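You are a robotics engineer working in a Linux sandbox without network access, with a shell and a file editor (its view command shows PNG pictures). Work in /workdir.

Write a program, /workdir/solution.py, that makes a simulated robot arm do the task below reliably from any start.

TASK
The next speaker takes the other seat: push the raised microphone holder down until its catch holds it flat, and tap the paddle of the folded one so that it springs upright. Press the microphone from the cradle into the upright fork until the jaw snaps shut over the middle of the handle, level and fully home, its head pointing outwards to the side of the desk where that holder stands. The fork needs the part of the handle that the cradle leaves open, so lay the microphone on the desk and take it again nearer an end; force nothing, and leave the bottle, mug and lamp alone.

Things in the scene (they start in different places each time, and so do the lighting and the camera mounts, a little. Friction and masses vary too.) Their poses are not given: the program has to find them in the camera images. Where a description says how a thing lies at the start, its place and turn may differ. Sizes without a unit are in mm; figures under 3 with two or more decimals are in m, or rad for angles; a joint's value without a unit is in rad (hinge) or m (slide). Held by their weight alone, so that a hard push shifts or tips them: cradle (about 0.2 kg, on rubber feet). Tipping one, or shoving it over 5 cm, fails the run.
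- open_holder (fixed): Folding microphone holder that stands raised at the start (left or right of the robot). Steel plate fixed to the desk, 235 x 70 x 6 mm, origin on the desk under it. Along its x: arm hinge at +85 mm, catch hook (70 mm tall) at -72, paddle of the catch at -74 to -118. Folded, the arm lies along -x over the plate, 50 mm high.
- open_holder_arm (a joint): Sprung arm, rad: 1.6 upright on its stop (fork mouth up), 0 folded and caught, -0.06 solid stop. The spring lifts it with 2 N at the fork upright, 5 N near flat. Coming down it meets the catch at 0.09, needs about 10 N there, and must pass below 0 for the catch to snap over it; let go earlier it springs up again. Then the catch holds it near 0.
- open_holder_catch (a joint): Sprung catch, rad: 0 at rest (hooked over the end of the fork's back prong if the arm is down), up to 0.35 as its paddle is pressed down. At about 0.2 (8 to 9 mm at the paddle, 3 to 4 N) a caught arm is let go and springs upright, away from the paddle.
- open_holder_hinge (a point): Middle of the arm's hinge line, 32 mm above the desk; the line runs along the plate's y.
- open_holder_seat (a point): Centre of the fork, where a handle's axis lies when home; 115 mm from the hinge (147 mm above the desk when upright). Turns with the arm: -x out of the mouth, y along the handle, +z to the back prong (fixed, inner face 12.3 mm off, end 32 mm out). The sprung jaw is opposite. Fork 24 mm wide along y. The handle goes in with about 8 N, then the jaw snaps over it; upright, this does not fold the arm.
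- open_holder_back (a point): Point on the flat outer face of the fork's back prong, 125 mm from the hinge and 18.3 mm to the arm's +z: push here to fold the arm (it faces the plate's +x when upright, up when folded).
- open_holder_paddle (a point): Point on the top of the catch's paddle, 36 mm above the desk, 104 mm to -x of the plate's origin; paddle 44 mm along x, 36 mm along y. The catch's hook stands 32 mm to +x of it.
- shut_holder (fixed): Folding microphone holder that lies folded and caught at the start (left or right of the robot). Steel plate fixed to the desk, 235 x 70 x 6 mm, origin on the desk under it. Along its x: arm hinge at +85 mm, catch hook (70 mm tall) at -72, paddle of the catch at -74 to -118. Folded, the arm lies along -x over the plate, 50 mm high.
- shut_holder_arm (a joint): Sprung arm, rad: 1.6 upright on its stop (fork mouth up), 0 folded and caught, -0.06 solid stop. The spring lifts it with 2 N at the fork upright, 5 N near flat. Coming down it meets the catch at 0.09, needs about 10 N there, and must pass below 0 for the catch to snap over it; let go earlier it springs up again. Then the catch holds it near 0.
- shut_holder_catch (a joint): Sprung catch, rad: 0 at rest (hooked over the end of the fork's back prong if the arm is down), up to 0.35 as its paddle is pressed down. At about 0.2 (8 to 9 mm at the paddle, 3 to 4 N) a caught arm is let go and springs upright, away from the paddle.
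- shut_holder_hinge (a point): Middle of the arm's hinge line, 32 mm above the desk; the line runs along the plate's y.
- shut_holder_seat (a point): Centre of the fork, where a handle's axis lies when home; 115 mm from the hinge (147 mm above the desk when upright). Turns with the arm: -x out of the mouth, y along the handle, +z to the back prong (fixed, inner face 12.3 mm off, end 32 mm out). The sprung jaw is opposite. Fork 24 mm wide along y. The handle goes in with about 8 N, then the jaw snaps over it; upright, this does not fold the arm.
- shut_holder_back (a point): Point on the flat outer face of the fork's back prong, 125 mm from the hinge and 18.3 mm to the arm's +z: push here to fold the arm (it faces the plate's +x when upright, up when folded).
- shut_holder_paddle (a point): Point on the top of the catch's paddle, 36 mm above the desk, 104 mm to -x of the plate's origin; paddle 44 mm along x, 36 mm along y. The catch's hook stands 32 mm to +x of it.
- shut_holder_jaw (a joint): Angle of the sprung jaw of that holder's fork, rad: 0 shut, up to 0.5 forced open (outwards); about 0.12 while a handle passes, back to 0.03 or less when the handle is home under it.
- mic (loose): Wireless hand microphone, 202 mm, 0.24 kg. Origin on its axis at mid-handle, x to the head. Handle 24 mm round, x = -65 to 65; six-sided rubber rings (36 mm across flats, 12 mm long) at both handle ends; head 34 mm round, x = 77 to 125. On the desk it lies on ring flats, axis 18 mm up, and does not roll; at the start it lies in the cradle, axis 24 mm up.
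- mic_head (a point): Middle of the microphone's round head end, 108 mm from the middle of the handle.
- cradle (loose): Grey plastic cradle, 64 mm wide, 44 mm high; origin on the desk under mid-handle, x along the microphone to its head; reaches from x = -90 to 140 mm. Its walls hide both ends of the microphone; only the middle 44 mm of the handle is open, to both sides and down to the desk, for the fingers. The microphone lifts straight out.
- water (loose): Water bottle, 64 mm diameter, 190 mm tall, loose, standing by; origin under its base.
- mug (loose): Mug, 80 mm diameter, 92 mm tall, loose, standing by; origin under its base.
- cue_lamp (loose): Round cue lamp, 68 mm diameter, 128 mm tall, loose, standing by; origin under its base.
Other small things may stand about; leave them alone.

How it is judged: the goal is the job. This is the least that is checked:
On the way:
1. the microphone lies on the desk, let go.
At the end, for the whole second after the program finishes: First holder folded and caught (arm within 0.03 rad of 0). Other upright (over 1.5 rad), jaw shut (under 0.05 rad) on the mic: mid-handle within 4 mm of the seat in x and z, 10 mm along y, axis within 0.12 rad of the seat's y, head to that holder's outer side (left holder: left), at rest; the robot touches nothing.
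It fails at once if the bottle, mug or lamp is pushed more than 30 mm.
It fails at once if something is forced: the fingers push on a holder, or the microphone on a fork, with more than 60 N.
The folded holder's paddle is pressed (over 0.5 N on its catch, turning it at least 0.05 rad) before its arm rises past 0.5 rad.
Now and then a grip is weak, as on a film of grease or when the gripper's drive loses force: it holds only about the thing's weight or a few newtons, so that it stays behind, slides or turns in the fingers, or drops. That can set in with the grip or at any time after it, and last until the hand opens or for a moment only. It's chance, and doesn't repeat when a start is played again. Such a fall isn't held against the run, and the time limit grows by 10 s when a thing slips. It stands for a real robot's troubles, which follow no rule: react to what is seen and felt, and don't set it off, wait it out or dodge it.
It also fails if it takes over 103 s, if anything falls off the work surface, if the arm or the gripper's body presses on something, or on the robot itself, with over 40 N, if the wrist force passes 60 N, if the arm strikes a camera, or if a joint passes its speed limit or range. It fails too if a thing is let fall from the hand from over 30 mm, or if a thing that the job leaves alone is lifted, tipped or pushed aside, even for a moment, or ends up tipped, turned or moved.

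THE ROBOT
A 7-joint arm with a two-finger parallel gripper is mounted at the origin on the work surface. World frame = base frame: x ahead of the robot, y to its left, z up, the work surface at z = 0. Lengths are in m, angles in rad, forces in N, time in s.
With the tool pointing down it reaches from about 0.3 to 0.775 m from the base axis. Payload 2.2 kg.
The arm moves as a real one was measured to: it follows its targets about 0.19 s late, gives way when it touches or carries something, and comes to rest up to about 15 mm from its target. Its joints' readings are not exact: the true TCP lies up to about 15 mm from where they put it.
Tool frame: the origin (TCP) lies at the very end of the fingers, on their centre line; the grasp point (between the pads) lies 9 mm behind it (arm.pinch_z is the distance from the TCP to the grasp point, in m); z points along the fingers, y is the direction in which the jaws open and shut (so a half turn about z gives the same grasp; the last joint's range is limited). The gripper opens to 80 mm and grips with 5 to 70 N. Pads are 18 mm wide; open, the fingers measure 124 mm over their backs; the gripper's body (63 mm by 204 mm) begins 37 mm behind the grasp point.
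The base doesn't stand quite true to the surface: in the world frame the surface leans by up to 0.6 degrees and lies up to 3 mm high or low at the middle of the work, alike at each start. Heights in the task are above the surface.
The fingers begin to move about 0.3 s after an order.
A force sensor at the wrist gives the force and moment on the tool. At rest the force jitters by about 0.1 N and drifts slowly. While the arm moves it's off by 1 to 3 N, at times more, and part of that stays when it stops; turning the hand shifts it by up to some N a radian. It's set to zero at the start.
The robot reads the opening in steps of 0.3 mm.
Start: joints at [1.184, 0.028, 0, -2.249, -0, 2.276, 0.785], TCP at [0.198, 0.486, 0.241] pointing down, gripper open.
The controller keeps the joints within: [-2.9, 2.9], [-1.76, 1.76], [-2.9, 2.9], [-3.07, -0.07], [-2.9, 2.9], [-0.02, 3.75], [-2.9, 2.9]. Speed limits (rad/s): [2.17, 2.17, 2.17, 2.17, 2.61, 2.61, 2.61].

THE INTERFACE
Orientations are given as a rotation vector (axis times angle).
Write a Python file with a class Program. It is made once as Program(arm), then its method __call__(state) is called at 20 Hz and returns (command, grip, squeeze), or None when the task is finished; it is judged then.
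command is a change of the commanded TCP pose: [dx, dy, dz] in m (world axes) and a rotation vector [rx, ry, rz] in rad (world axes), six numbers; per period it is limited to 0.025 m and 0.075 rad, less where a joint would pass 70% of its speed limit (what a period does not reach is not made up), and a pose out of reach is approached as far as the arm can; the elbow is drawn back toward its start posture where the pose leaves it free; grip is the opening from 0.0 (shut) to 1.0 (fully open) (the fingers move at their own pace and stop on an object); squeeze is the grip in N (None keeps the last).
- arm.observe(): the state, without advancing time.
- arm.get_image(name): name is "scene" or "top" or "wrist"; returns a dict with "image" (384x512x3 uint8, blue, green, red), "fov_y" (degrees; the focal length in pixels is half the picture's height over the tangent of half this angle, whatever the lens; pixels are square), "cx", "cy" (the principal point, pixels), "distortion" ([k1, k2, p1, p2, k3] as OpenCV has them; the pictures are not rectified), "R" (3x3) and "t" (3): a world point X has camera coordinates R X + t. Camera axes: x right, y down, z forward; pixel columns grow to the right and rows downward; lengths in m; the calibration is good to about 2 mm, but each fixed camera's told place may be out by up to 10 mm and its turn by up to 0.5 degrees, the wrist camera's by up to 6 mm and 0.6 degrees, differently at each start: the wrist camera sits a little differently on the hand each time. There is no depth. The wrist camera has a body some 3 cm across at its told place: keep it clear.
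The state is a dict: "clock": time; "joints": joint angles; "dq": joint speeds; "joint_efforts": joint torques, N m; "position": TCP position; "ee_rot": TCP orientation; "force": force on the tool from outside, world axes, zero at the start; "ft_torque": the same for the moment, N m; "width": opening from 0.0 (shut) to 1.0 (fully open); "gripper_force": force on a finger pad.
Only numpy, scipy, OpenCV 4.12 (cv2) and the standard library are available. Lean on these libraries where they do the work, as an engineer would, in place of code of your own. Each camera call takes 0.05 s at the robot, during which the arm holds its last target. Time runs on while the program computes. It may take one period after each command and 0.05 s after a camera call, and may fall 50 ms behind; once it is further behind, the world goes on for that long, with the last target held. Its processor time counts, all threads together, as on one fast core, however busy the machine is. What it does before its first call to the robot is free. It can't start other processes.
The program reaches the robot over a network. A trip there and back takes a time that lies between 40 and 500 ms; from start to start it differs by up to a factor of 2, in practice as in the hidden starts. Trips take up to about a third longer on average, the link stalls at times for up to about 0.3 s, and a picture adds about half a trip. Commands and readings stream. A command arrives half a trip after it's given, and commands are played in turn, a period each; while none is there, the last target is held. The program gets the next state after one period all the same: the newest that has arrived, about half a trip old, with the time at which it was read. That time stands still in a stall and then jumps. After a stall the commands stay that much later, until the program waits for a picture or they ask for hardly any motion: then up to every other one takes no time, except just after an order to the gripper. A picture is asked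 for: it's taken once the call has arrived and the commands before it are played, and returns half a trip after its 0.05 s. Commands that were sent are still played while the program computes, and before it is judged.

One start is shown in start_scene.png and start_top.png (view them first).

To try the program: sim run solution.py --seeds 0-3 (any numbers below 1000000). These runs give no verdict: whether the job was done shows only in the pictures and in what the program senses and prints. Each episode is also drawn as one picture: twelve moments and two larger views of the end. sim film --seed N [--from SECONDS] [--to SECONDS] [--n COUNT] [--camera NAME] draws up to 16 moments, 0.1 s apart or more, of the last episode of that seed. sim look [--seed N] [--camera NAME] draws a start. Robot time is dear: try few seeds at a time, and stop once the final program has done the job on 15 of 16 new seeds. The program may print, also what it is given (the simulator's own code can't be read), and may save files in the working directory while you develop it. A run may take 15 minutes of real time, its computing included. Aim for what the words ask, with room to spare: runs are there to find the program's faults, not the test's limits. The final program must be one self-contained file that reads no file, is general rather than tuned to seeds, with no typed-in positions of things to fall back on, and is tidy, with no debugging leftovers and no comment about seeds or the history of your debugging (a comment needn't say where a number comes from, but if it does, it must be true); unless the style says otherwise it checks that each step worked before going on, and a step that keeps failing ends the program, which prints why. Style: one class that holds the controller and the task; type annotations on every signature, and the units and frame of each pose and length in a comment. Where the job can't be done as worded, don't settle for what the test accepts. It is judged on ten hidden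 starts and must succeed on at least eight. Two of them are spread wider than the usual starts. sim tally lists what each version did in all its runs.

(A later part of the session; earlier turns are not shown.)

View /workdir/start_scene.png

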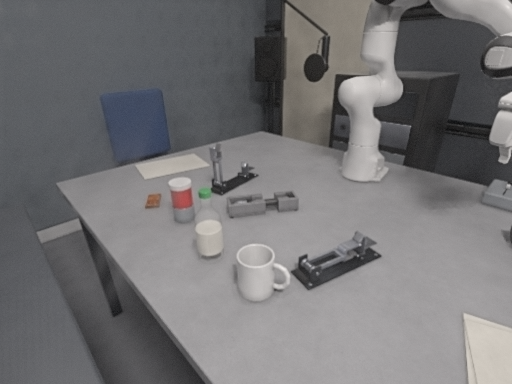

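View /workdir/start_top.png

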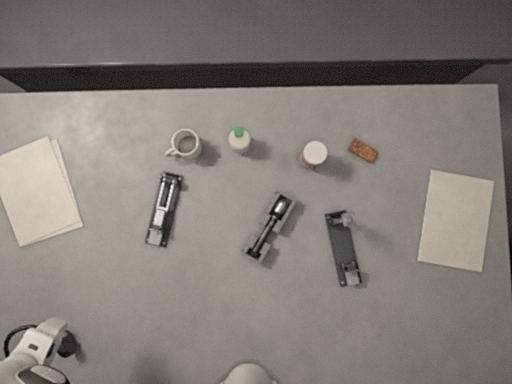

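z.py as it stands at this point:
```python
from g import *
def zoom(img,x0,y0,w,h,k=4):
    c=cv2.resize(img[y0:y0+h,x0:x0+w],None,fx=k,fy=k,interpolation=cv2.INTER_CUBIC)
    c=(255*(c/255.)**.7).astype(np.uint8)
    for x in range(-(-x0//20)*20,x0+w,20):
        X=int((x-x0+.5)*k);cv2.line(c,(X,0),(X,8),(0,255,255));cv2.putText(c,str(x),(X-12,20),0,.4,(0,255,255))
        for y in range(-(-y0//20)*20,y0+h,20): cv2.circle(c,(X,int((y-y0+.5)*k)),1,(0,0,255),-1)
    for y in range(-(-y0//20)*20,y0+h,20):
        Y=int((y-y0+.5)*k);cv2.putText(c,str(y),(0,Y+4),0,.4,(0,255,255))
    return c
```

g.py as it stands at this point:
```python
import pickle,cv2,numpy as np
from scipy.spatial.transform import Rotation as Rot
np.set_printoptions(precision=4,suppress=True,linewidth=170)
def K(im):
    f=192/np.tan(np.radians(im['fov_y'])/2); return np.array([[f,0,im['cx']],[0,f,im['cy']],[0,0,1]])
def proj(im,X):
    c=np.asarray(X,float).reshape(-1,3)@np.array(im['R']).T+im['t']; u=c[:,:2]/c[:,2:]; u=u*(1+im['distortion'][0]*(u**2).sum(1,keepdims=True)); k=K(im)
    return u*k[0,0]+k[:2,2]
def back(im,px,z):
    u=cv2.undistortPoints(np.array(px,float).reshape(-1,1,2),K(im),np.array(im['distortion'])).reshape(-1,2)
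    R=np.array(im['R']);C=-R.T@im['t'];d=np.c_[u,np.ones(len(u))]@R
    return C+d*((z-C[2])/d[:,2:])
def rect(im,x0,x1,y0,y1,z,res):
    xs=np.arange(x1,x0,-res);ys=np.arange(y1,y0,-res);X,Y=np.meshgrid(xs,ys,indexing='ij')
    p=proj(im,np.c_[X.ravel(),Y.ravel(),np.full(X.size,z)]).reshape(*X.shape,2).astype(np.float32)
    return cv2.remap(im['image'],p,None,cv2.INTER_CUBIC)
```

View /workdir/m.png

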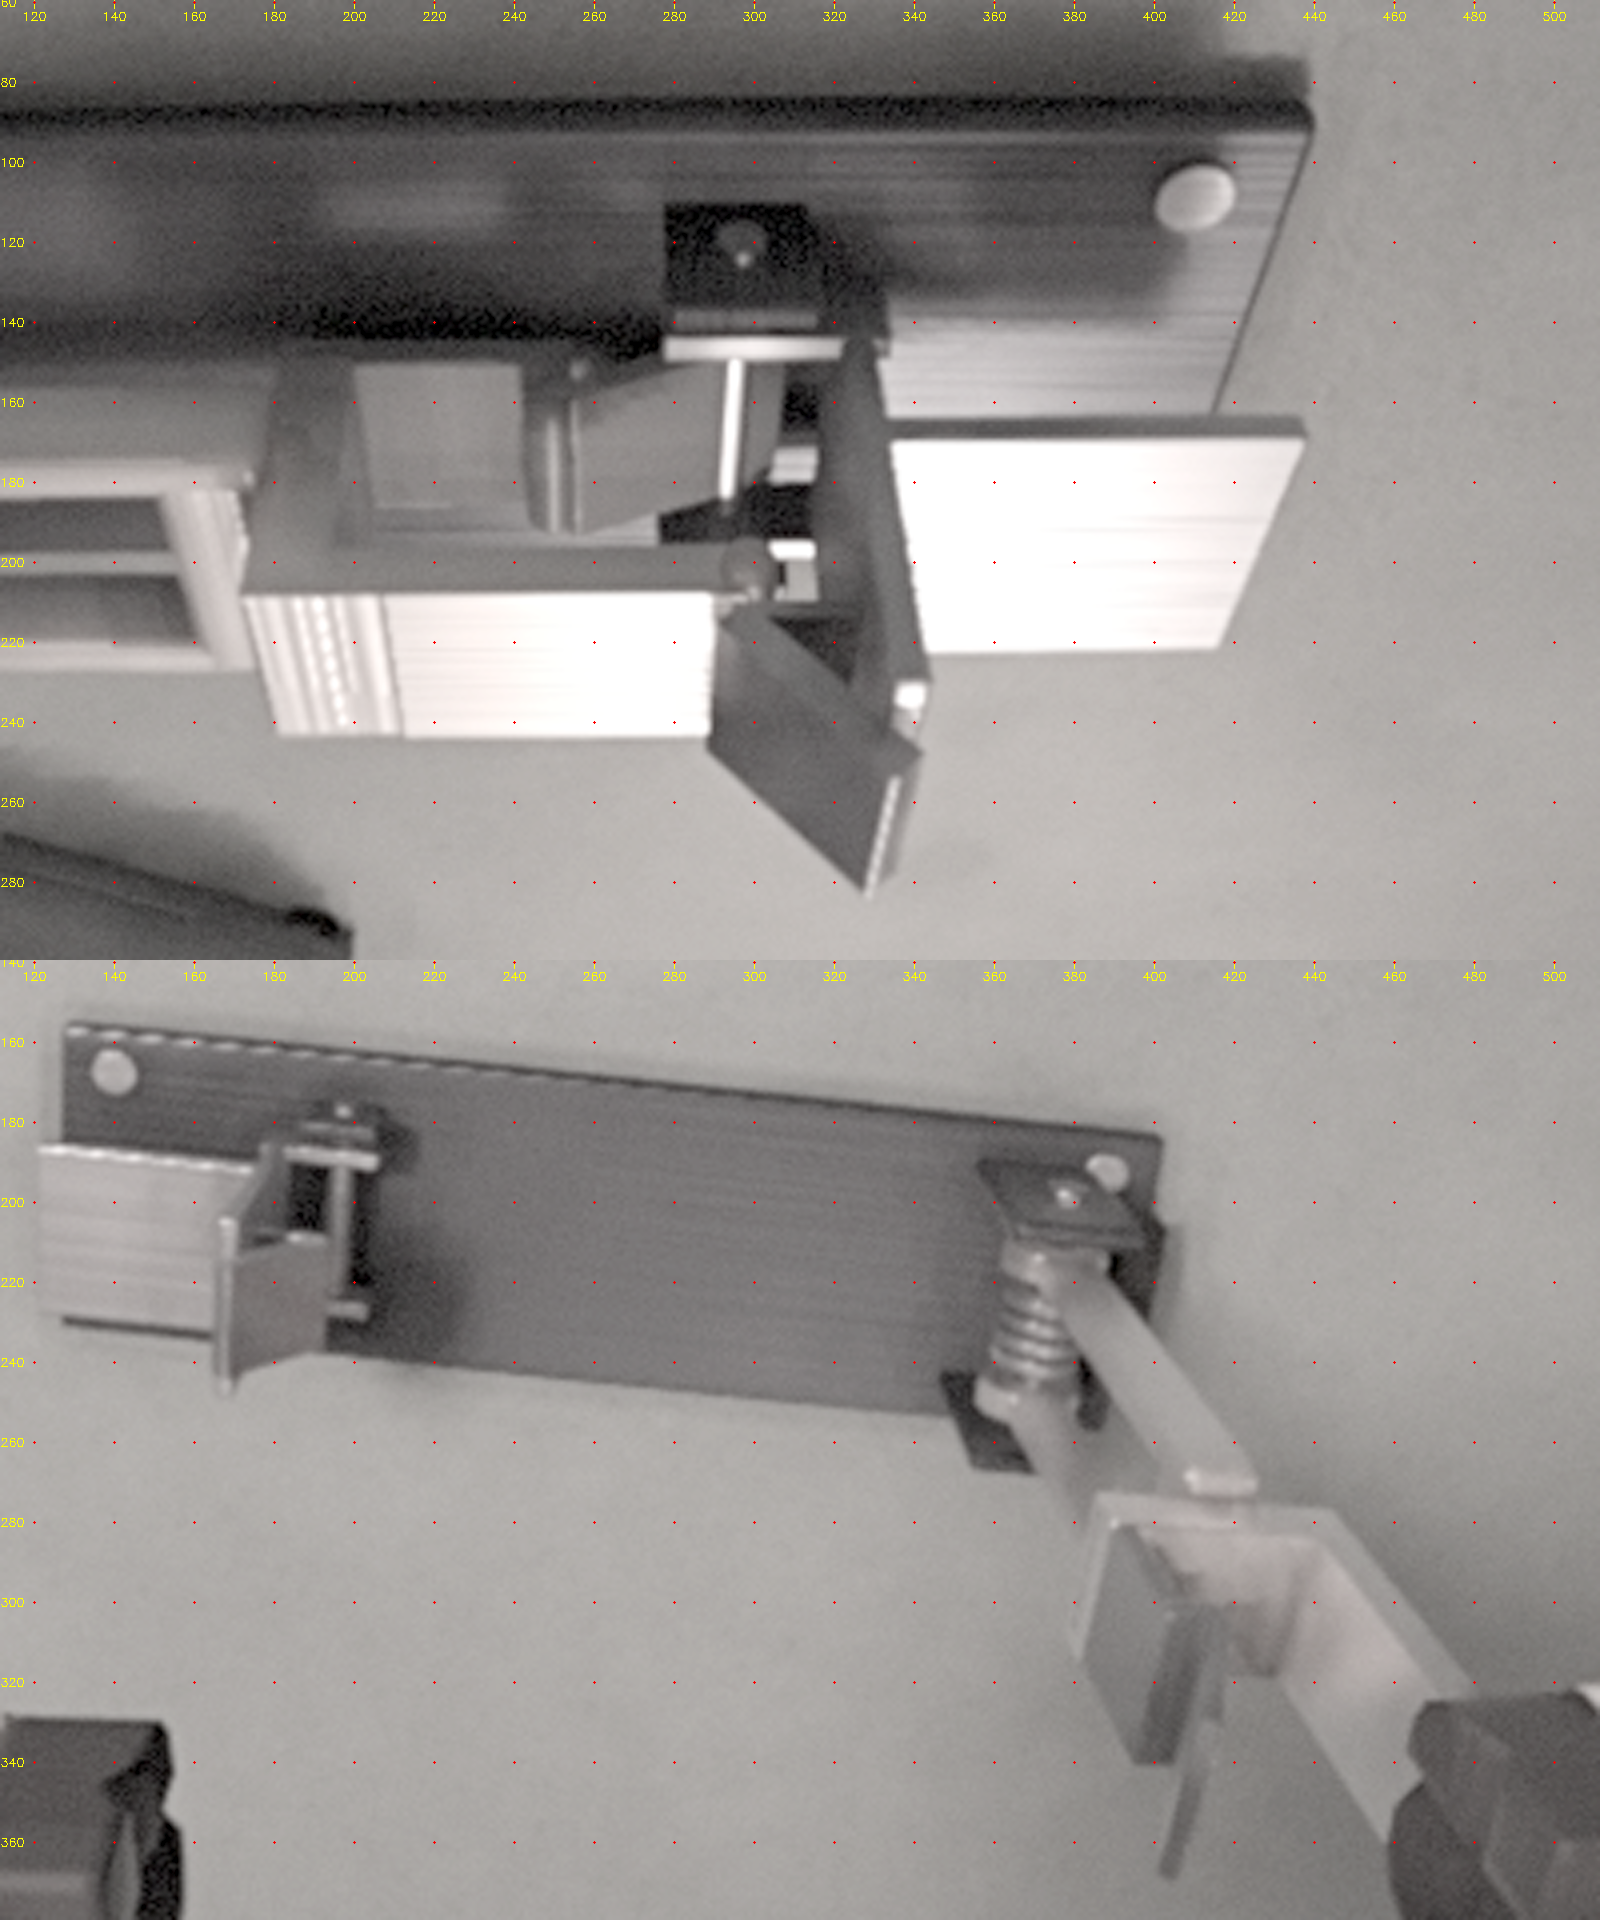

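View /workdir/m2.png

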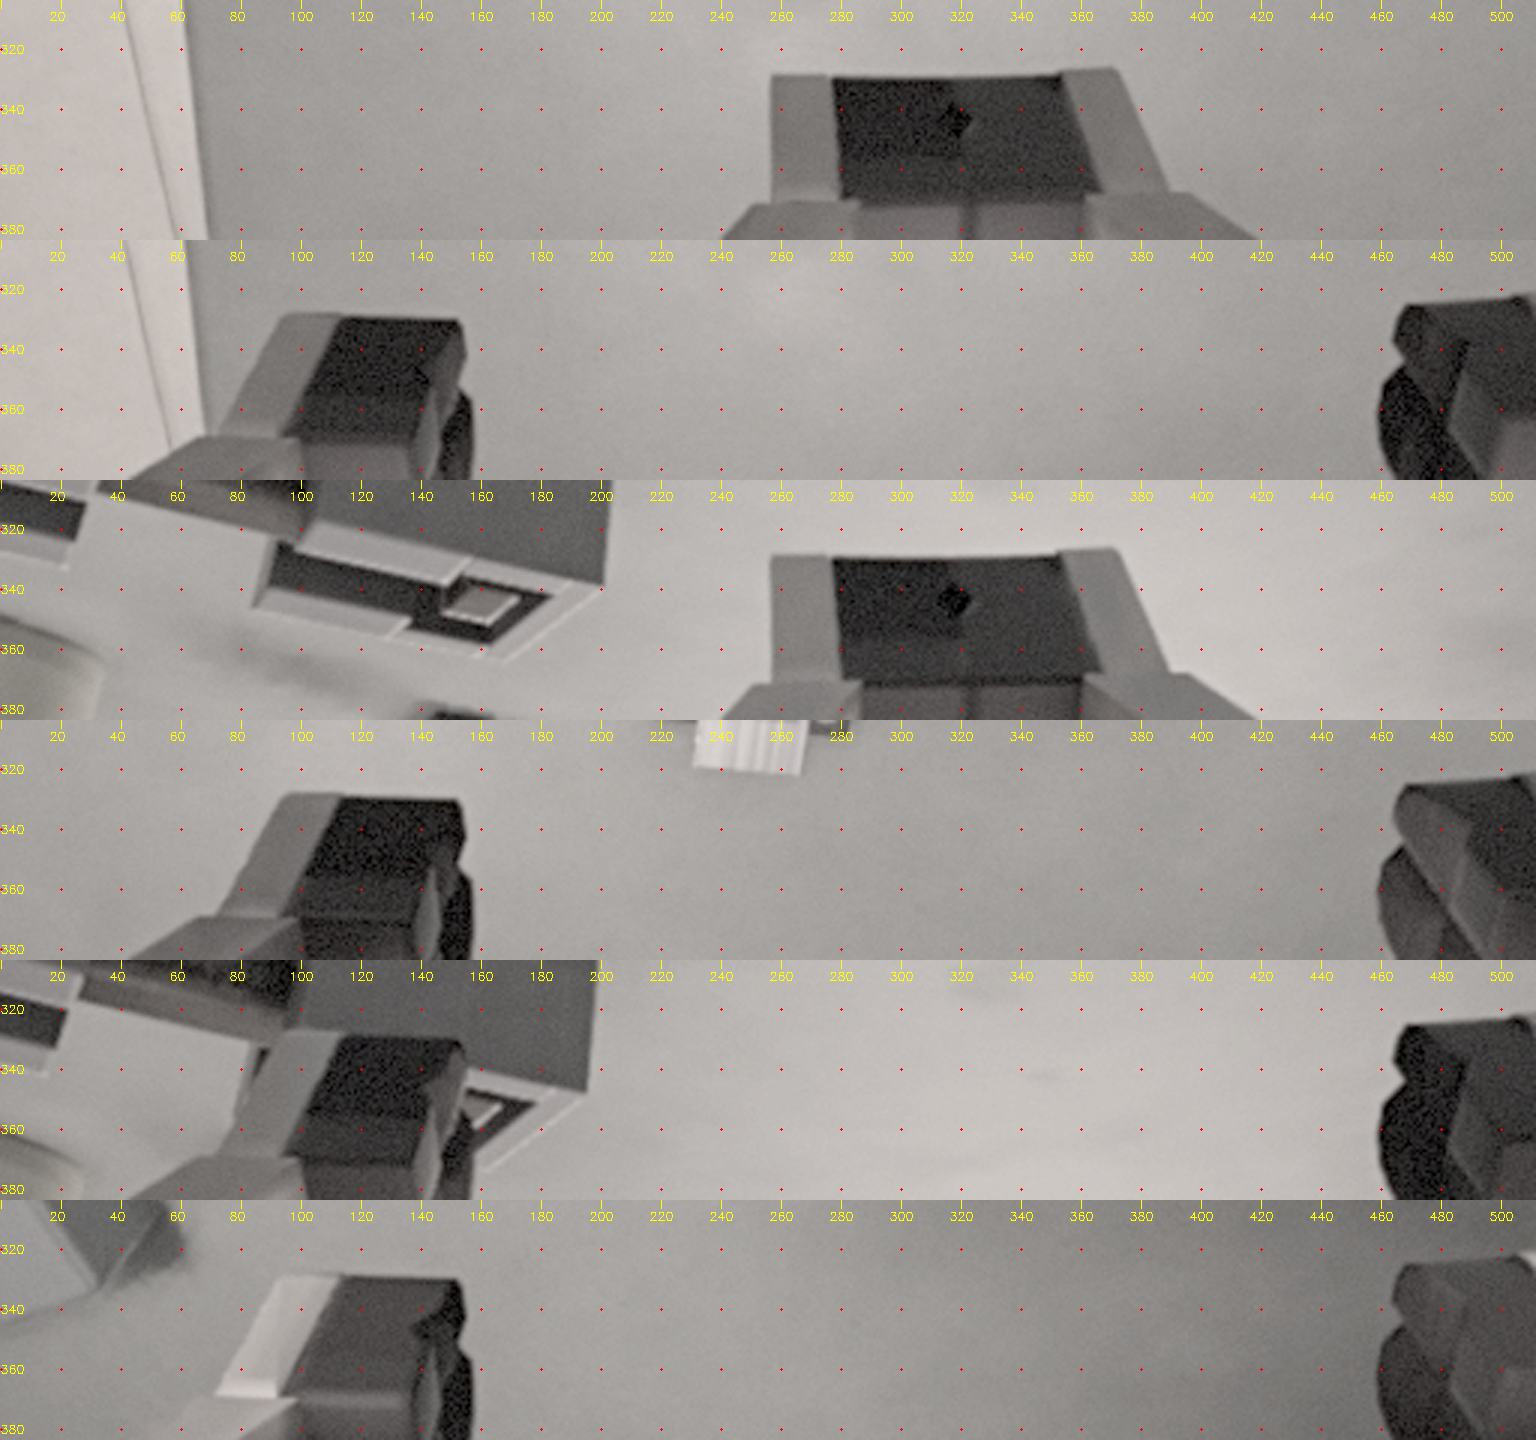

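```bash
cd /workdir; mkdir -p d/wr; for s in $(seq 0 19); do f=$(sim look --seed $s --camera wrist | awk '{print $2}'); cp $f d/wr/$s.png; done
python3 -c "
from z import *
v=[cv2.imread(f'd/wr/{s}.png')[270:] for s in range(20)]+[np.zeros((114,512,3),np.uint8)]
cv2.imwrite('m.png',np.vstack([np.hstack(v[i:i+3]) for i in range(0,21,3)]))
ims,log=pickle.load(open('d/ex2.pkl','rb'))
n,im,st,_=ims[2];E=Rot.from_rotvec(st['ee_rot'])
print(proj(im,st['position']+E.apply([[.009,0,0],[.009,.04,0],[.009,-.04,0],[.009,-.04,-.018],[.009,0,-.018]])))"
```

View /workdir/m.png

```text
[[303.8821 304.2601]
 [459.5784 301.5372]
 [144.0339 303.8313]
 [124.157  351.2624]
 [312.5314 352.3096]]
```

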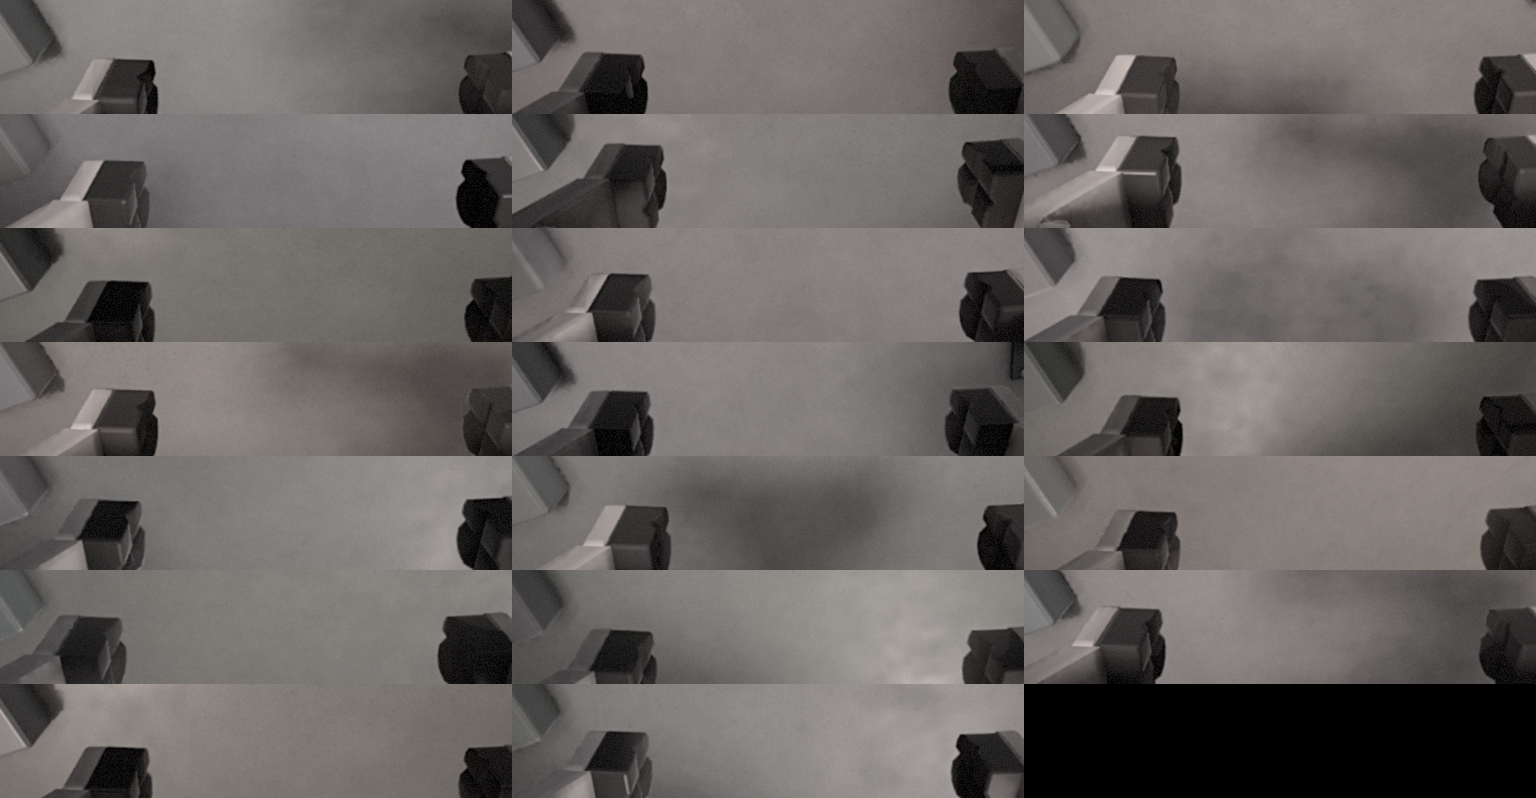

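```bash
cd /workdir; (for s in $(seq 40 139); do f=$(sim look --seed $s --camera top | awk '{print $2}'); mv $f d/top/$s.png; done; for s in $(seq 20 59); do f=$(sim look --seed $s --camera wrist | awk '{print $2}'); mv $f d/wr/$s.png; done) 
cat > k.py <<'E'
from g import *
DH=[(0,.333,0),(0,0,-np.pi/2),(0,.316,np.pi/2),(.0825,0,np.pi/2),(-.0825,.384,-np.pi/2),(0,0,np.pi/2),(.088,0,np.pi/2)]
def fk(q):
    T=np.eye(4);o=[];z=[]
    for (a,d,al),t in zip(DH,q):
        ca,sa,c,s=np.cos(al),np.sin(al),np.cos(t),np.sin(t)
        T=T@np.array([[c,-s,0,a],[s*ca,c*ca,-sa,-d*sa],[s*sa,c*sa,ca,d*ca],[0,0,0,1]]);o.append(T[:3,3]);z.append(T[:3,2])
    return T,np.array(o),np.array(z)
def J(q,p):
    T,o,z=fk(q);return np.r_[np.cross(z,p-o).T,z.T]
if __name__=='__main__':
    A=[];b=[]
    for f in ('ex1','ex2'):
        ims,log=pickle.load(open(f'd/{f}.pkl','rb'))
        s=np.zeros(7);qp=log[0][0]['joints']
        for i,(st,p,r) in enumerate(log):
            q=st['joints'];s=np.clip(s+(q-qp)/.002,-1,1);qp=q
            if i==0: T,_,_=fk(q);print(T[:3,:3].T@(st['position']-T[:3,3]))
            if i>20 and i+1<len(log) and np.allclose(p,log[i-12][1]) and not np.allclose(p,log[i+1][1]):
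                e=np.r_[st['position']-p,(Rot.from_rotvec(st['ee_rot'])*Rot.from_rotvec(r).inv()).as_rotvec()]
                j=J(q,st['position']);W=np.array([1,1,1,.3,.3,.3])
                print(s.round(1),(np.linalg.pinv(j)@e*1e3).round(1))
                A.append(np.c_[-j*s,j]*W[:,None]);b.append(e*W)
    A=np.vstack(A);b=np.concatenate(b);x=np.linalg.lstsq(A,b,rcond=1e-2)[0];print(x*1e3);print(b.reshape(-1,6).std(0)*1e3,(b-A@x).reshape(-1,6).std(0)*1e3)
E
python3 k.py
```

```text
[-0.     -0.      0.2192]
[-1. -1.  1. -1. -1. -1.  1.] [  0.6  17.   -4.8   1.8  15.5  25.3 -25.9]
[-1.  1.  1. -1. -1.  1. -1.] [  0.3  -2.8  -1.9   8.5 -11.3 -26.6  14.9]
[-1.  1.  1. -1. -1.  1.  1.] [ -7.   -3.2  -4.6  10.8  -7.1 -29.2 -20. ]
[-1. -1. -1.  1. -1. -1. -1.] [ 0.4 11.   1.7 -5.5 -4.2 28.5 13.3]
[-1.  -0.7  1.  -1.  -1.   1.  -1. ] [ -0.7   1.1   2.3  13.9  -2.  -26.5  10.9]
[-1.  1.  1. -1.  1.  1. -1.] [  1.   -1.5  -1.6  11.2 -25.4 -26.7  22.9]
[-1. -1.  1.  1. -1. -1. -1.] [ 2.2 16.3  0.8 -3.2  7.6 31.8  7.6]
[-1.  1.  1. -1.  1.  1. -1.] [ -0.2  -2.    1.   10.8 -25.6 -25.8  23.9]
[-0.6 -1.  -0.4  1.   1.  -1.  -1. ] [ -4.   17.1   3.   -4.  -17.1  35.8  19.3]
[-0.     -0.      0.2192]
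[-1.  1.  1.  1.  1. -1.  1.] [  1.1 -13.3  -1.  -25.5 -13.5  29.3 -13.2]
[-1.   1.   1.  -0.7  1.   1.   1. ] [ -3.5   1.5   0.5  11.3   1.9 -25.5 -11. ]
[-1.  1.  1.  1. -1.  1. -1.] [ -1.3 -14.8   0.1 -18.4   7.9   2.5   9. ]
[ 1.  1. -1.  1. -1.  1. -1.] [ -0.6 -15.   -2.3 -26.6  -3.6  30.1   2.8]
[ 1.  1. -1.  1.  1. -1. -1.] [  59.2 -539.9   52.4 -972.2  -45.   455.6  111.6]
[-1. -1.  1. -1.  1. -1. -1.] [ 11.3  16.7  -2.1  20.  -43.9  28.   38. ]
[ 1.  1. -1.  1. -1. -1.  1.] [ -6.4 -11.4   0.9 -19.9   9.3  18.8 -18. ]
[-1.  1.  1.  1.  1. -1.  1.] [ -0.2  -7.2  -0.7 -13.   -8.5  10.3 -15.6]
[-1.  1.  1. -1. -1.  1.  1.] [ -9.9   6.    5.1  26.    6.9 -47.3 -18.7]
[-1. -1.  1.  1. -1. -1. -1.] [ 1.6 10.  -0.2  4.7  2.1 11.1 13.5]
[-1.  1.  1. -1. -1.  1. -1.] [  5.4   4.9  -3.8  20.8  -7.2 -40.   21.3]
[  1.8332   4.9535   1.1727   2.6221   5.7134  13.523   10.3277 -12.0853   2.9366  10.5061   1.5861  -5.6142  -0.2567  -1.3362]
[2.4561 2.4401 3.2138 4.1157 4.3124 3.1331] [2.6994 1.8053 2.3483 2.8463 3.3419 1.2369]
```

```bash
cd /workdir; cat > k2.py <<'E'
from k import *
from scipy.optimize import least_squares
A=[];b=[]
for f in ('ex1','ex2'):
    ims,log=pickle.load(open(f'd/{f}.pkl','rb'))
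    s=np.zeros(7);qp=log[0][0]['joints']
    for i,(st,p,r) in enumerate(log):
        q=st['joints'];s=np.clip(s+(q-qp)/.002,-1,1);qp=q
        if i>20 and i+1<len(log) and np.allclose(p,log[i-12][1]) and not np.allclose(p,log[i+1][1]):
            e=np.r_[st['position']-p,(Rot.from_rotvec(st['ee_rot'])*Rot.from_rotvec(r).inv()).as_rotvec()]
            j=J(q,st['position']);W=np.array([1,1,1,.3,.3,.3])
            print(q.round(2),st['dq'].round(3),(e*1e3).round(1))
            A.append(np.c_[-j*s,j[:,[1,3,5]]]*W[:,None]);b.append(e*W)
A=np.vstack(A);b=np.concatenate(b)
x=least_squares(lambda x:(A@x-b*1e3),np.zeros(10),loss='soft_l1',f_scale=.5).x;print(x);print((b*1e3-A@x).reshape(-1,6).round(1))
E
python3 k2.py
```

```text
[ 0.8  -0.11 -0.13 -2.35 -0.01  2.25  1.44] [-0.044  0.002  0.043 -0.001 -0.     0.002  0.001] [ 4.2  2.8 -5.2 14.4 -1.7 11.9]
[ 0.7   0.07 -0.06 -2.37 -0.01  2.42  1.44] [-0.015 -0.001  0.016  0.    -0.001  0.    -0.001] [ -0.2  -2.3   2.5 -15.2   7.6  -8. ]
[ 0.69  0.18 -0.01 -2.5  -0.01  2.66  1.46] [ 0.    -0.001 -0.002  0.001  0.001  0.     0.   ] [  3.6  -4.5   2.6 -12.7   9.5  14.9]
[ 0.66 -0.07 -0.02 -2.31 -0.01  2.25  1.44] [-0.005 -0.001 -0.    -0.001 -0.001 -0.     0.001] [  2.3   2.5  -5.4   4.5 -11.6  -8.6]
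[ 0.21 -0.2  -0.21 -2.47 -0.06  2.26  0.84] [-0.075  0.002  0.07   0.001  0.002 -0.    -0.009] [-0.3 -0.   3.3 -3.5 13.5 -8.6]
[ 0.07  0.03 -0.07 -2.55 -0.02  2.57  0.81] [-0.022 -0.     0.02  -0.     0.003 -0.001 -0.001] [  0.   -1.5   2.4 -14.1  13.7  -2.3]
[-0.24 -0.24 -0.14 -2.55 -0.04  2.32  0.45] [-0.048 -0.001  0.047  0.003 -0.     0.    -0.007] [  4.6   0.4  -5.5  -0.6 -13.   -9.7]
[-0.33 -0.01 -0.05 -2.62 -0.03  2.59  0.43] [-0.011  0.002  0.013 -0.     0.003  0.001  0.001] [-0.1 -0.9  2.5 -8.3 16.8 -1.6]
[-0.34 -0.14 -0.04 -2.6  -0.03  2.47 -0.77] [-0.001  0.    -0.001 -0.002  0.002 -0.002 -0.003] [  2.8  -2.7  -5.7 -15.7  -9.8  -6.6]
[ 0.68  0.2  -0.24 -1.86  0.04  2.07  1.47] [-0.081  0.001  0.084  0.004  0.001  0.001  0.009] [ -0.3  -3.   -1.3  -1.9 -19.   18.6]
[ 0.54  0.31 -0.11 -1.86  0.04  2.15  1.47] [-0.033  0.     0.035  0.001 -0.     0.002  0.002] [-0.9 -1.8  2.  -4.5 15.2  7.5]
[ 0.36  0.35  0.08 -1.81 -0.02  2.16 -0.05] [ 0.003  0.    -0.003 -0.001  0.001  0.    -0.007] [ -4.5  -1.6   1.3   4.6   3.4 -14.1]
[ 0.4   0.36  0.05 -1.78 -0.02  2.16 -0.05] [ 0.012 -0.001 -0.014  0.002 -0.001 -0.004  0.001] [ -0.5  -2.6   0.2   4.2 -18.4  -3.1]
[ 0.7   1.11 -0.19 -0.53 -0.21  1.21  0.05] [ 0.027  0.031 -0.099  0.018  0.078  0.001 -0.019] [ -0.3  -9.    2.9  28.6 -25.   -6.6]
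[ 0.08  0.2   0.07 -2.22  1.28  2.35 -1.35] [-0.026 -0.001  0.025 -0.001  0.001  0.    -0.002] [  5.7  -0.7  -4.3 -38.2   9.   -1. ]
[ 0.51  0.26  0.08 -1.86 -0.02  2.13  0.09] [ 0.024  0.002 -0.028  0.005  0.    -0.005  0.001] [-0.7 -2.9 -0.4 11.7 -4.5  7.8]
[ 0.07  0.4  -0.23 -1.66  0.09  2.06  0.91] [-0.069  0.001  0.086  0.012 -0.002  0.003  0.021] [-1.9 -2.2 -0.4 -7.3 -3.  17.6]
[-0.01  0.45 -0.09 -1.99  0.08  2.41  0.95] [-0.033 -0.001  0.031  0.001 -0.02   0.003  0.015] [ 0.1 -1.3  2.6 12.  25.9  9.6]
[-0.25  0.23 -0.06 -1.87  0.02  2.1   0.36] [-0.01  -0.001  0.011 -0.002 -0.007 -0.003 -0.002] [  3.7   0.   -3.   -0.7  -5.9 -13. ]
[-0.34  0.24 -0.05 -2.33  0.01  2.55  0.27] [ 0.001 -0.001  0.001  0.001 -0.001  0.004  0.001] [  0.7   0.3   1.7   4.5  24.1 -13.3]
[ 0.5232  5.2474  0.4577  2.7049  4.4619 14.5052  9.9349  4.597   5.5147 -3.6141]
[[  0.6  -0.5  -5.    2.1   1.3   1.5]
 [  0.1  -2.5   0.5  -3.5  -0.4   1.5]
 [  3.3  -4.9   1.1  -2.5   0.3   2.7]
 [  0.7  -0.   -2.7  -0.2  -3.2   0.9]
 [  1.1  -0.1   5.1  -1.3  -1.5   1.4]
 [ -0.2  -1.2   0.7  -3.4   1.4   1.2]
 [  2.    1.   -3.5  -0.5  -2.6   1. ]
 [ -0.3  -0.5   0.9  -2.7   2.2   1.4]
 [  0.6  -1.8  -3.6  -3.5  -2.2  -0.2]
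 [ -3.5  -3.8  -4.   -1.2  -1.3   1.9]
 [  0.1  -1.   -0.2   0.8   2.2  -1.6]
 [ -1.6  -0.9   1.2   2.3  -3.4  -0.6]
 [  2.3  -1.8   0.1   2.1 -10.    2.8]
 [ -3.4  -9.9   1.1   7.6  -2.   -0.8]
 [  2.3   1.1  -1.7  -9.1   1.4   2.8]
 [ -3.2  -5.2  -3.1   0.1   1.6   0.1]
 [ -5.1  -1.1  -3.1  -0.3   3.1   1.5]
 [  0.1  -2.1   0.5   2.1   5.2   0.7]
 [  0.8   0.3   0.8  -0.7  -0.4  -0.3]
 [  0.3   0.1  -0.1  -0.3   5.    0.1]]
```

```bash
cd /workdir; cat > vis.py <<'E'
import cv2
import numpy as np
from scipy.optimize import least_squares
from scipy.spatial.transform import Rotation

Array = np.ndarray

def make_view(shot):
    grey = cv2.cvtColor(shot["image"], cv2.COLOR_BGR2GRAY).astype(np.float32)
    focal = grey.shape[0] / 2 / np.tan(np.radians(shot["fov_y"]) / 2)
    rot = np.array(shot["R"])
    return {"log": np.log(cv2.GaussianBlur(grey, (0, 0), 0.8) + 25.0), "image": shot["image"], "focal": focal,
            "centre": np.array([shot["cx"], shot["cy"]]), "k1": shot["distortion"][0],
            "rot": rot, "eye": -rot.T @ shot["t"]}

def project(view, points):
    cam = (points - view["eye"]) @ view["rot"].T
    ray = cam[..., :2] / np.maximum(cam[..., 2:], 0.01)
    r2 = np.minimum((ray ** 2).sum(-1, keepdims=True), 1.5)
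    return view["centre"] + view["focal"] * ray * (1 + view["k1"] * r2)

def sample(image, px):
    return cv2.remap(image, px.astype(np.float32), None, cv2.INTER_LINEAR, borderMode=cv2.BORDER_REPLICATE)

def plan_gradient(view, xs, ys, z):
    grid = np.stack(np.meshgrid(xs, ys, [z], indexing="ij"), -1)[:, :, 0]
    plan = sample(view["log"], project(view, grid))
    return np.dstack([cv2.Sobel(plan, -1, 0, 1), cv2.Sobel(plan, -1, 1, 0)]) / 8

def search(view, edges, signed, xs, ys, z, yaws, sat=0.05):
    res = xs[1] - xs[0]
    pts, nrm = edges[:, :2], edges[:, 2:]
    pad = int(np.hypot(*pts.T).max() / res) + 2
    g = plan_gradient(view, xs[0] + res * np.arange(-pad, len(xs) + pad), ys[0] + res * np.arange(-pad, len(ys) + pad), z)
    g = g[..., 0] + 1j * g[..., 1]
    size = np.abs(g)
    g = g / np.hypot(size, sat)
    power = 1 if signed else 2
    field = g ** power
    re, im = np.ascontiguousarray(field.real, np.float32), np.ascontiguousarray(field.imag, np.float32)
    out = np.zeros((len(yaws), len(xs), len(ys)), np.float32)
    for k, yaw in enumerate(yaws):
        t = np.exp(1j * yaw)
        p = (pts[:, 0] + 1j * pts[:, 1]) * t / res
        n = ((nrm[:, 0] + 1j * nrm[:, 1]) * t) ** power
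        ker = np.zeros((2 * pad + 1,) * 2, np.complex64)
        np.add.at(ker, (np.rint(p.real).astype(int) + pad, np.rint(p.imag).astype(int) + pad), n / len(n))
        out[k] = cv2.matchTemplate(re, np.ascontiguousarray(ker.real), cv2.TM_CCORR) + cv2.matchTemplate(im, np.ascontiguousarray(ker.imag), cv2.TM_CCORR)
    return out

def ring(corners, step=0.002):
    c = np.array(corners, float) * 1e-3
    rows = []
    for a, b in zip(c, np.roll(c, -1, 0)):
        d = b - a; L = np.linalg.norm(d); n = max(1, round(L / step))
        rows += [[*(a + d * (i + .5) / n), d[1] / L, -d[0] / L] for i in range(n)]
    return np.array(rows)
def mirror(half):
    return [(x, -y) for x, y in half] + [(x, y) for x, y in half[::-1]]
PLATE = ring(mirror([(-117.5, 35), (117.5, 35)]))
MIC = ring(mirror([(-77, 20), (-65, 20), (-65, 12), (65, 12), (65, 20), (77, 20), (77, 17), (112, 17), (123, 8)]))
POCKET = ring(mirror([(-82, 24), (-62, 24), (-62, 14), (62, 14), (62, 24), (132, 24)]))
E
cat > t1.py <<'E'
from vis import *
import g,pickle,time,sys
cv2.setNumThreads(1)
ims,log=pickle.load(open('d/ex1.pkl','rb'));im=dict(ims[0][1])
xs=np.arange(.3,.76,.003);ys=np.arange(-.56,.56,.003);yaws=np.radians(np.arange(-54,55,3))
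o=[];R=[]
for s in range(140):
    im['image']=cv2.imread(f'd/top/{s}.png');v=make_view(im);t0=time.time()
    S=search(v,POCKET,True,xs,ys,.035,yaws);k,i,j=np.unravel_index(S.argmax(),S.shape);c=(xs[i],ys[j],yaws[k],S.max())
    X,Y=np.meshgrid(xs,ys,indexing='ij');S2=S.max(0)[np.hypot(X-c[0],Y-c[1])>.1].max()
    P=search(v,PLATE,False,xs,ys,.005,yaws);hs=[]
    for side in (1,-1):
        Q=P*((side*(ys-c[1])>.07));k,i,j=np.unravel_index(Q.argmax(),Q.shape);h=(xs[i],ys[j],yaws[k],Q.max(),Q.max(0)[np.hypot(X-xs[i],Y-ys[j])>.015].max())
        a=np.stack(np.meshgrid(np.arange(-.03,.05,.003),np.arange(-.024,.025,.003),indexing='ij'),-1)
        w=np.dstack([h[0]+a[...,0]*np.cos(h[2])-a[...,1]*np.sin(h[2]),h[1]+a[...,0]*np.sin(h[2])+a[...,1]*np.cos(h[2]),a[...,0]*0+.02])
        hs.append(h+(sample(v['log'],project(v,w)).std(1).mean(),))
    R.append(np.r_[c,S2,hs[0],hs[1]]);
    d=im['image'].copy()
    for e,p,z in ((POCKET,c,.035),(PLATE,hs[0],.005),(PLATE,hs[1],.005)):
        w=Rotation.from_euler('z',p[2]).apply(np.c_[e[::4,:2],e[::4,0]*0])+[p[0],p[1],z]
        for q in project(v,w): d[int(q[1]+.5),int(q[0]+.5)]=(0,255,255)
    o.append(d[100:310,80:430])
print(time.time()-t0)
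R=np.array(R);np.save('d/R.npy',R);np.set_printoptions(precision=3)
print(R.min(0));print(R.max(0));print(np.sort(R[:,3]-R[:,4])[:8],np.sort(R[:,8]-R[:,9])[:8],np.sort(R[:,14]-R[:,15])[:8]);print(np.minimum(R[:,10],R[:,16]).max(),np.maximum(R[:,10],R[:,16]).min())
bad=np.argsort(np.minimum.reduce([R[:,3]-R[:,4],R[:,8]-R[:,9],R[:,14]-R[:,15]]))[:20];print(bad)
o=[o[i] for i in bad]
cv2.imwrite('m.png',np.vstack([np.hstack(o[i:i+4]) for i in range(0,20,4)]))
E
python3 t1.py
```

View /workdir/m.png

```text
0.31002306938171387
[ 0.378 -0.146 -0.681  0.761  0.516  0.372  0.163 -0.681  0.361  0.305  0.008  0.375 -0.443 -0.733  0.391  0.333  0.008]
[ 0.624  0.13   0.681  0.907  0.749  0.597  0.46   0.733  0.807  0.684  0.431  0.6   -0.167  0.576  0.847  0.708  0.417]
[0.073 0.098 0.103 0.111 0.12  0.121 0.13  0.135] [0.    0.02  0.021 0.023 0.031 0.034 0.036 0.036] [0.016 0.027 0.029 0.032 0.032 0.04  0.042 0.042]
0.07488106936216354 0.1891920119524002
[100   7  92  74  34  27 130  71  85  39  29 102  77  98   1  58  54  46  26  78]
```

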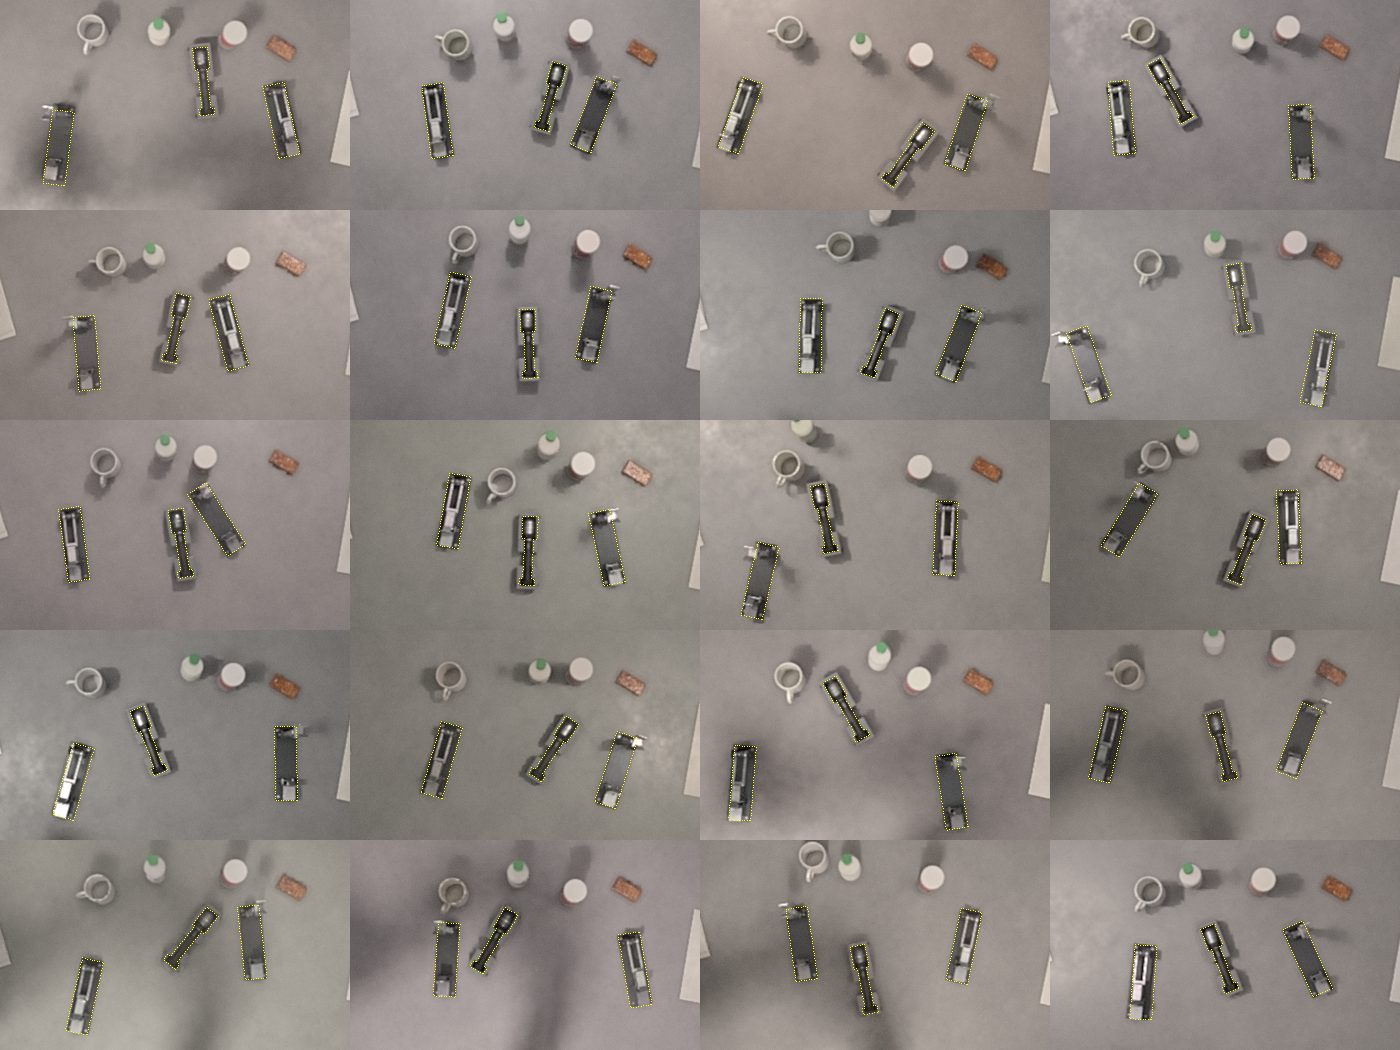

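```bash
cd /workdir; cat > t2.py <<'E'
from g import *
R=np.load('d/R.npy');ims,log=pickle.load(open('d/ex1.pkl','rb'));im=dict(ims[0][1])
def loc(p,h): d=np.array(p[:2])-h[:2];c,s=np.cos(h[2]),np.sin(h[2]);return np.array([c*d[0]+s*d[1],-s*d[0]+c*d[1]])
def wor(p,h): c,s=np.cos(h[2]),np.sin(h[2]);return h[:2]+[c*p[0]-s*p[1],s*p[0]+c*p[1]]
def gap(p,hx,hy): return np.hypot(max(abs(p[0])-hx,0),max(abs(p[1])-hy,0))
rows=[]
for s,r in enumerate(R):
    c=r[:3];a,b=r[5:8],r[11:14];op,sh=(a,b) if r[10]<r[16] else (b,a)
    img=cv2.imread(f'd/top/{s}.png').astype(int);m=((img[...,1]-np.maximum(img[...,0],img[...,2]))>25).astype(np.uint8)
    n,l,st,ce=cv2.connectedComponentsWithStats(m);k=1+st[1:,4].argmax();B=back(im,[ce[k]],.185)[0]
    g1=cv2.cvtColor(img.astype(np.uint8),cv2.COLOR_BGR2GRAY)
    cs=cv2.HoughCircles(g1[70:260,120:400],cv2.HOUGH_GRADIENT_ALT,1,10,param1=120,param2=.7,minRadius=10,maxRadius=17)
    O=back(im,cs[0][:,:2]+[120,70],.11)
    hk=min(gap(loc(wor((-.072,y),h),c),.032,.102) for h in (a,b) for y in (-.018,0,.018))
    rows.append([s,hk,gap(loc(B,c),.032,.102)-.032,min(gap(loc(o,c),.032,.102) for o in O)-.04,gap(loc(B,sh)-[.088,0],.102,.07)-.015,gap(loc(B,op)-[.05,0],.07,.102)-.03,min(gap(loc(o,op)-[-.035,0],.04,.102) for o in O)-.04,min(gap(loc(o,sh)-[.088,0],.02,.125) for o in O)-.035,np.hypot(*wor((-.1,0),sh)),np.hypot(*wor((.085,0),sh)),np.hypot(*wor((.12,0),op)),np.hypot(*wor((-.04,0),op)),sh[2],op[2]])
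rows=np.array(rows);np.set_printoptions(precision=3)
for j,n in enumerate('hook-cradle bottle-cradle mug-cradle bottle-insert bottle-fold lamp-fold lamp-mic r_pad r_seat r_fold0 r_fold1 shyaw opyaw'.split(),1):
    o=np.argsort(rows[:,j]);print(n,rows[o[:6],j],rows[o[:6],0].astype(int),rows[o[-3:],j],rows[o[-3:],0])
E
python3 t2.py
```

```text
Traceback (most recent call last):
  File "/workdir/t2.py", line 10, in <module>
    n,l,st,ce=cv2.connectedComponentsWithStats(m);k=1+st[1:,4].argmax();B=back(im,[ce[k]],.185)[0]
                                                      ~~~~~~~~~~~~~~~^^
ValueError: attempt to get argmax of an empty sequence
```

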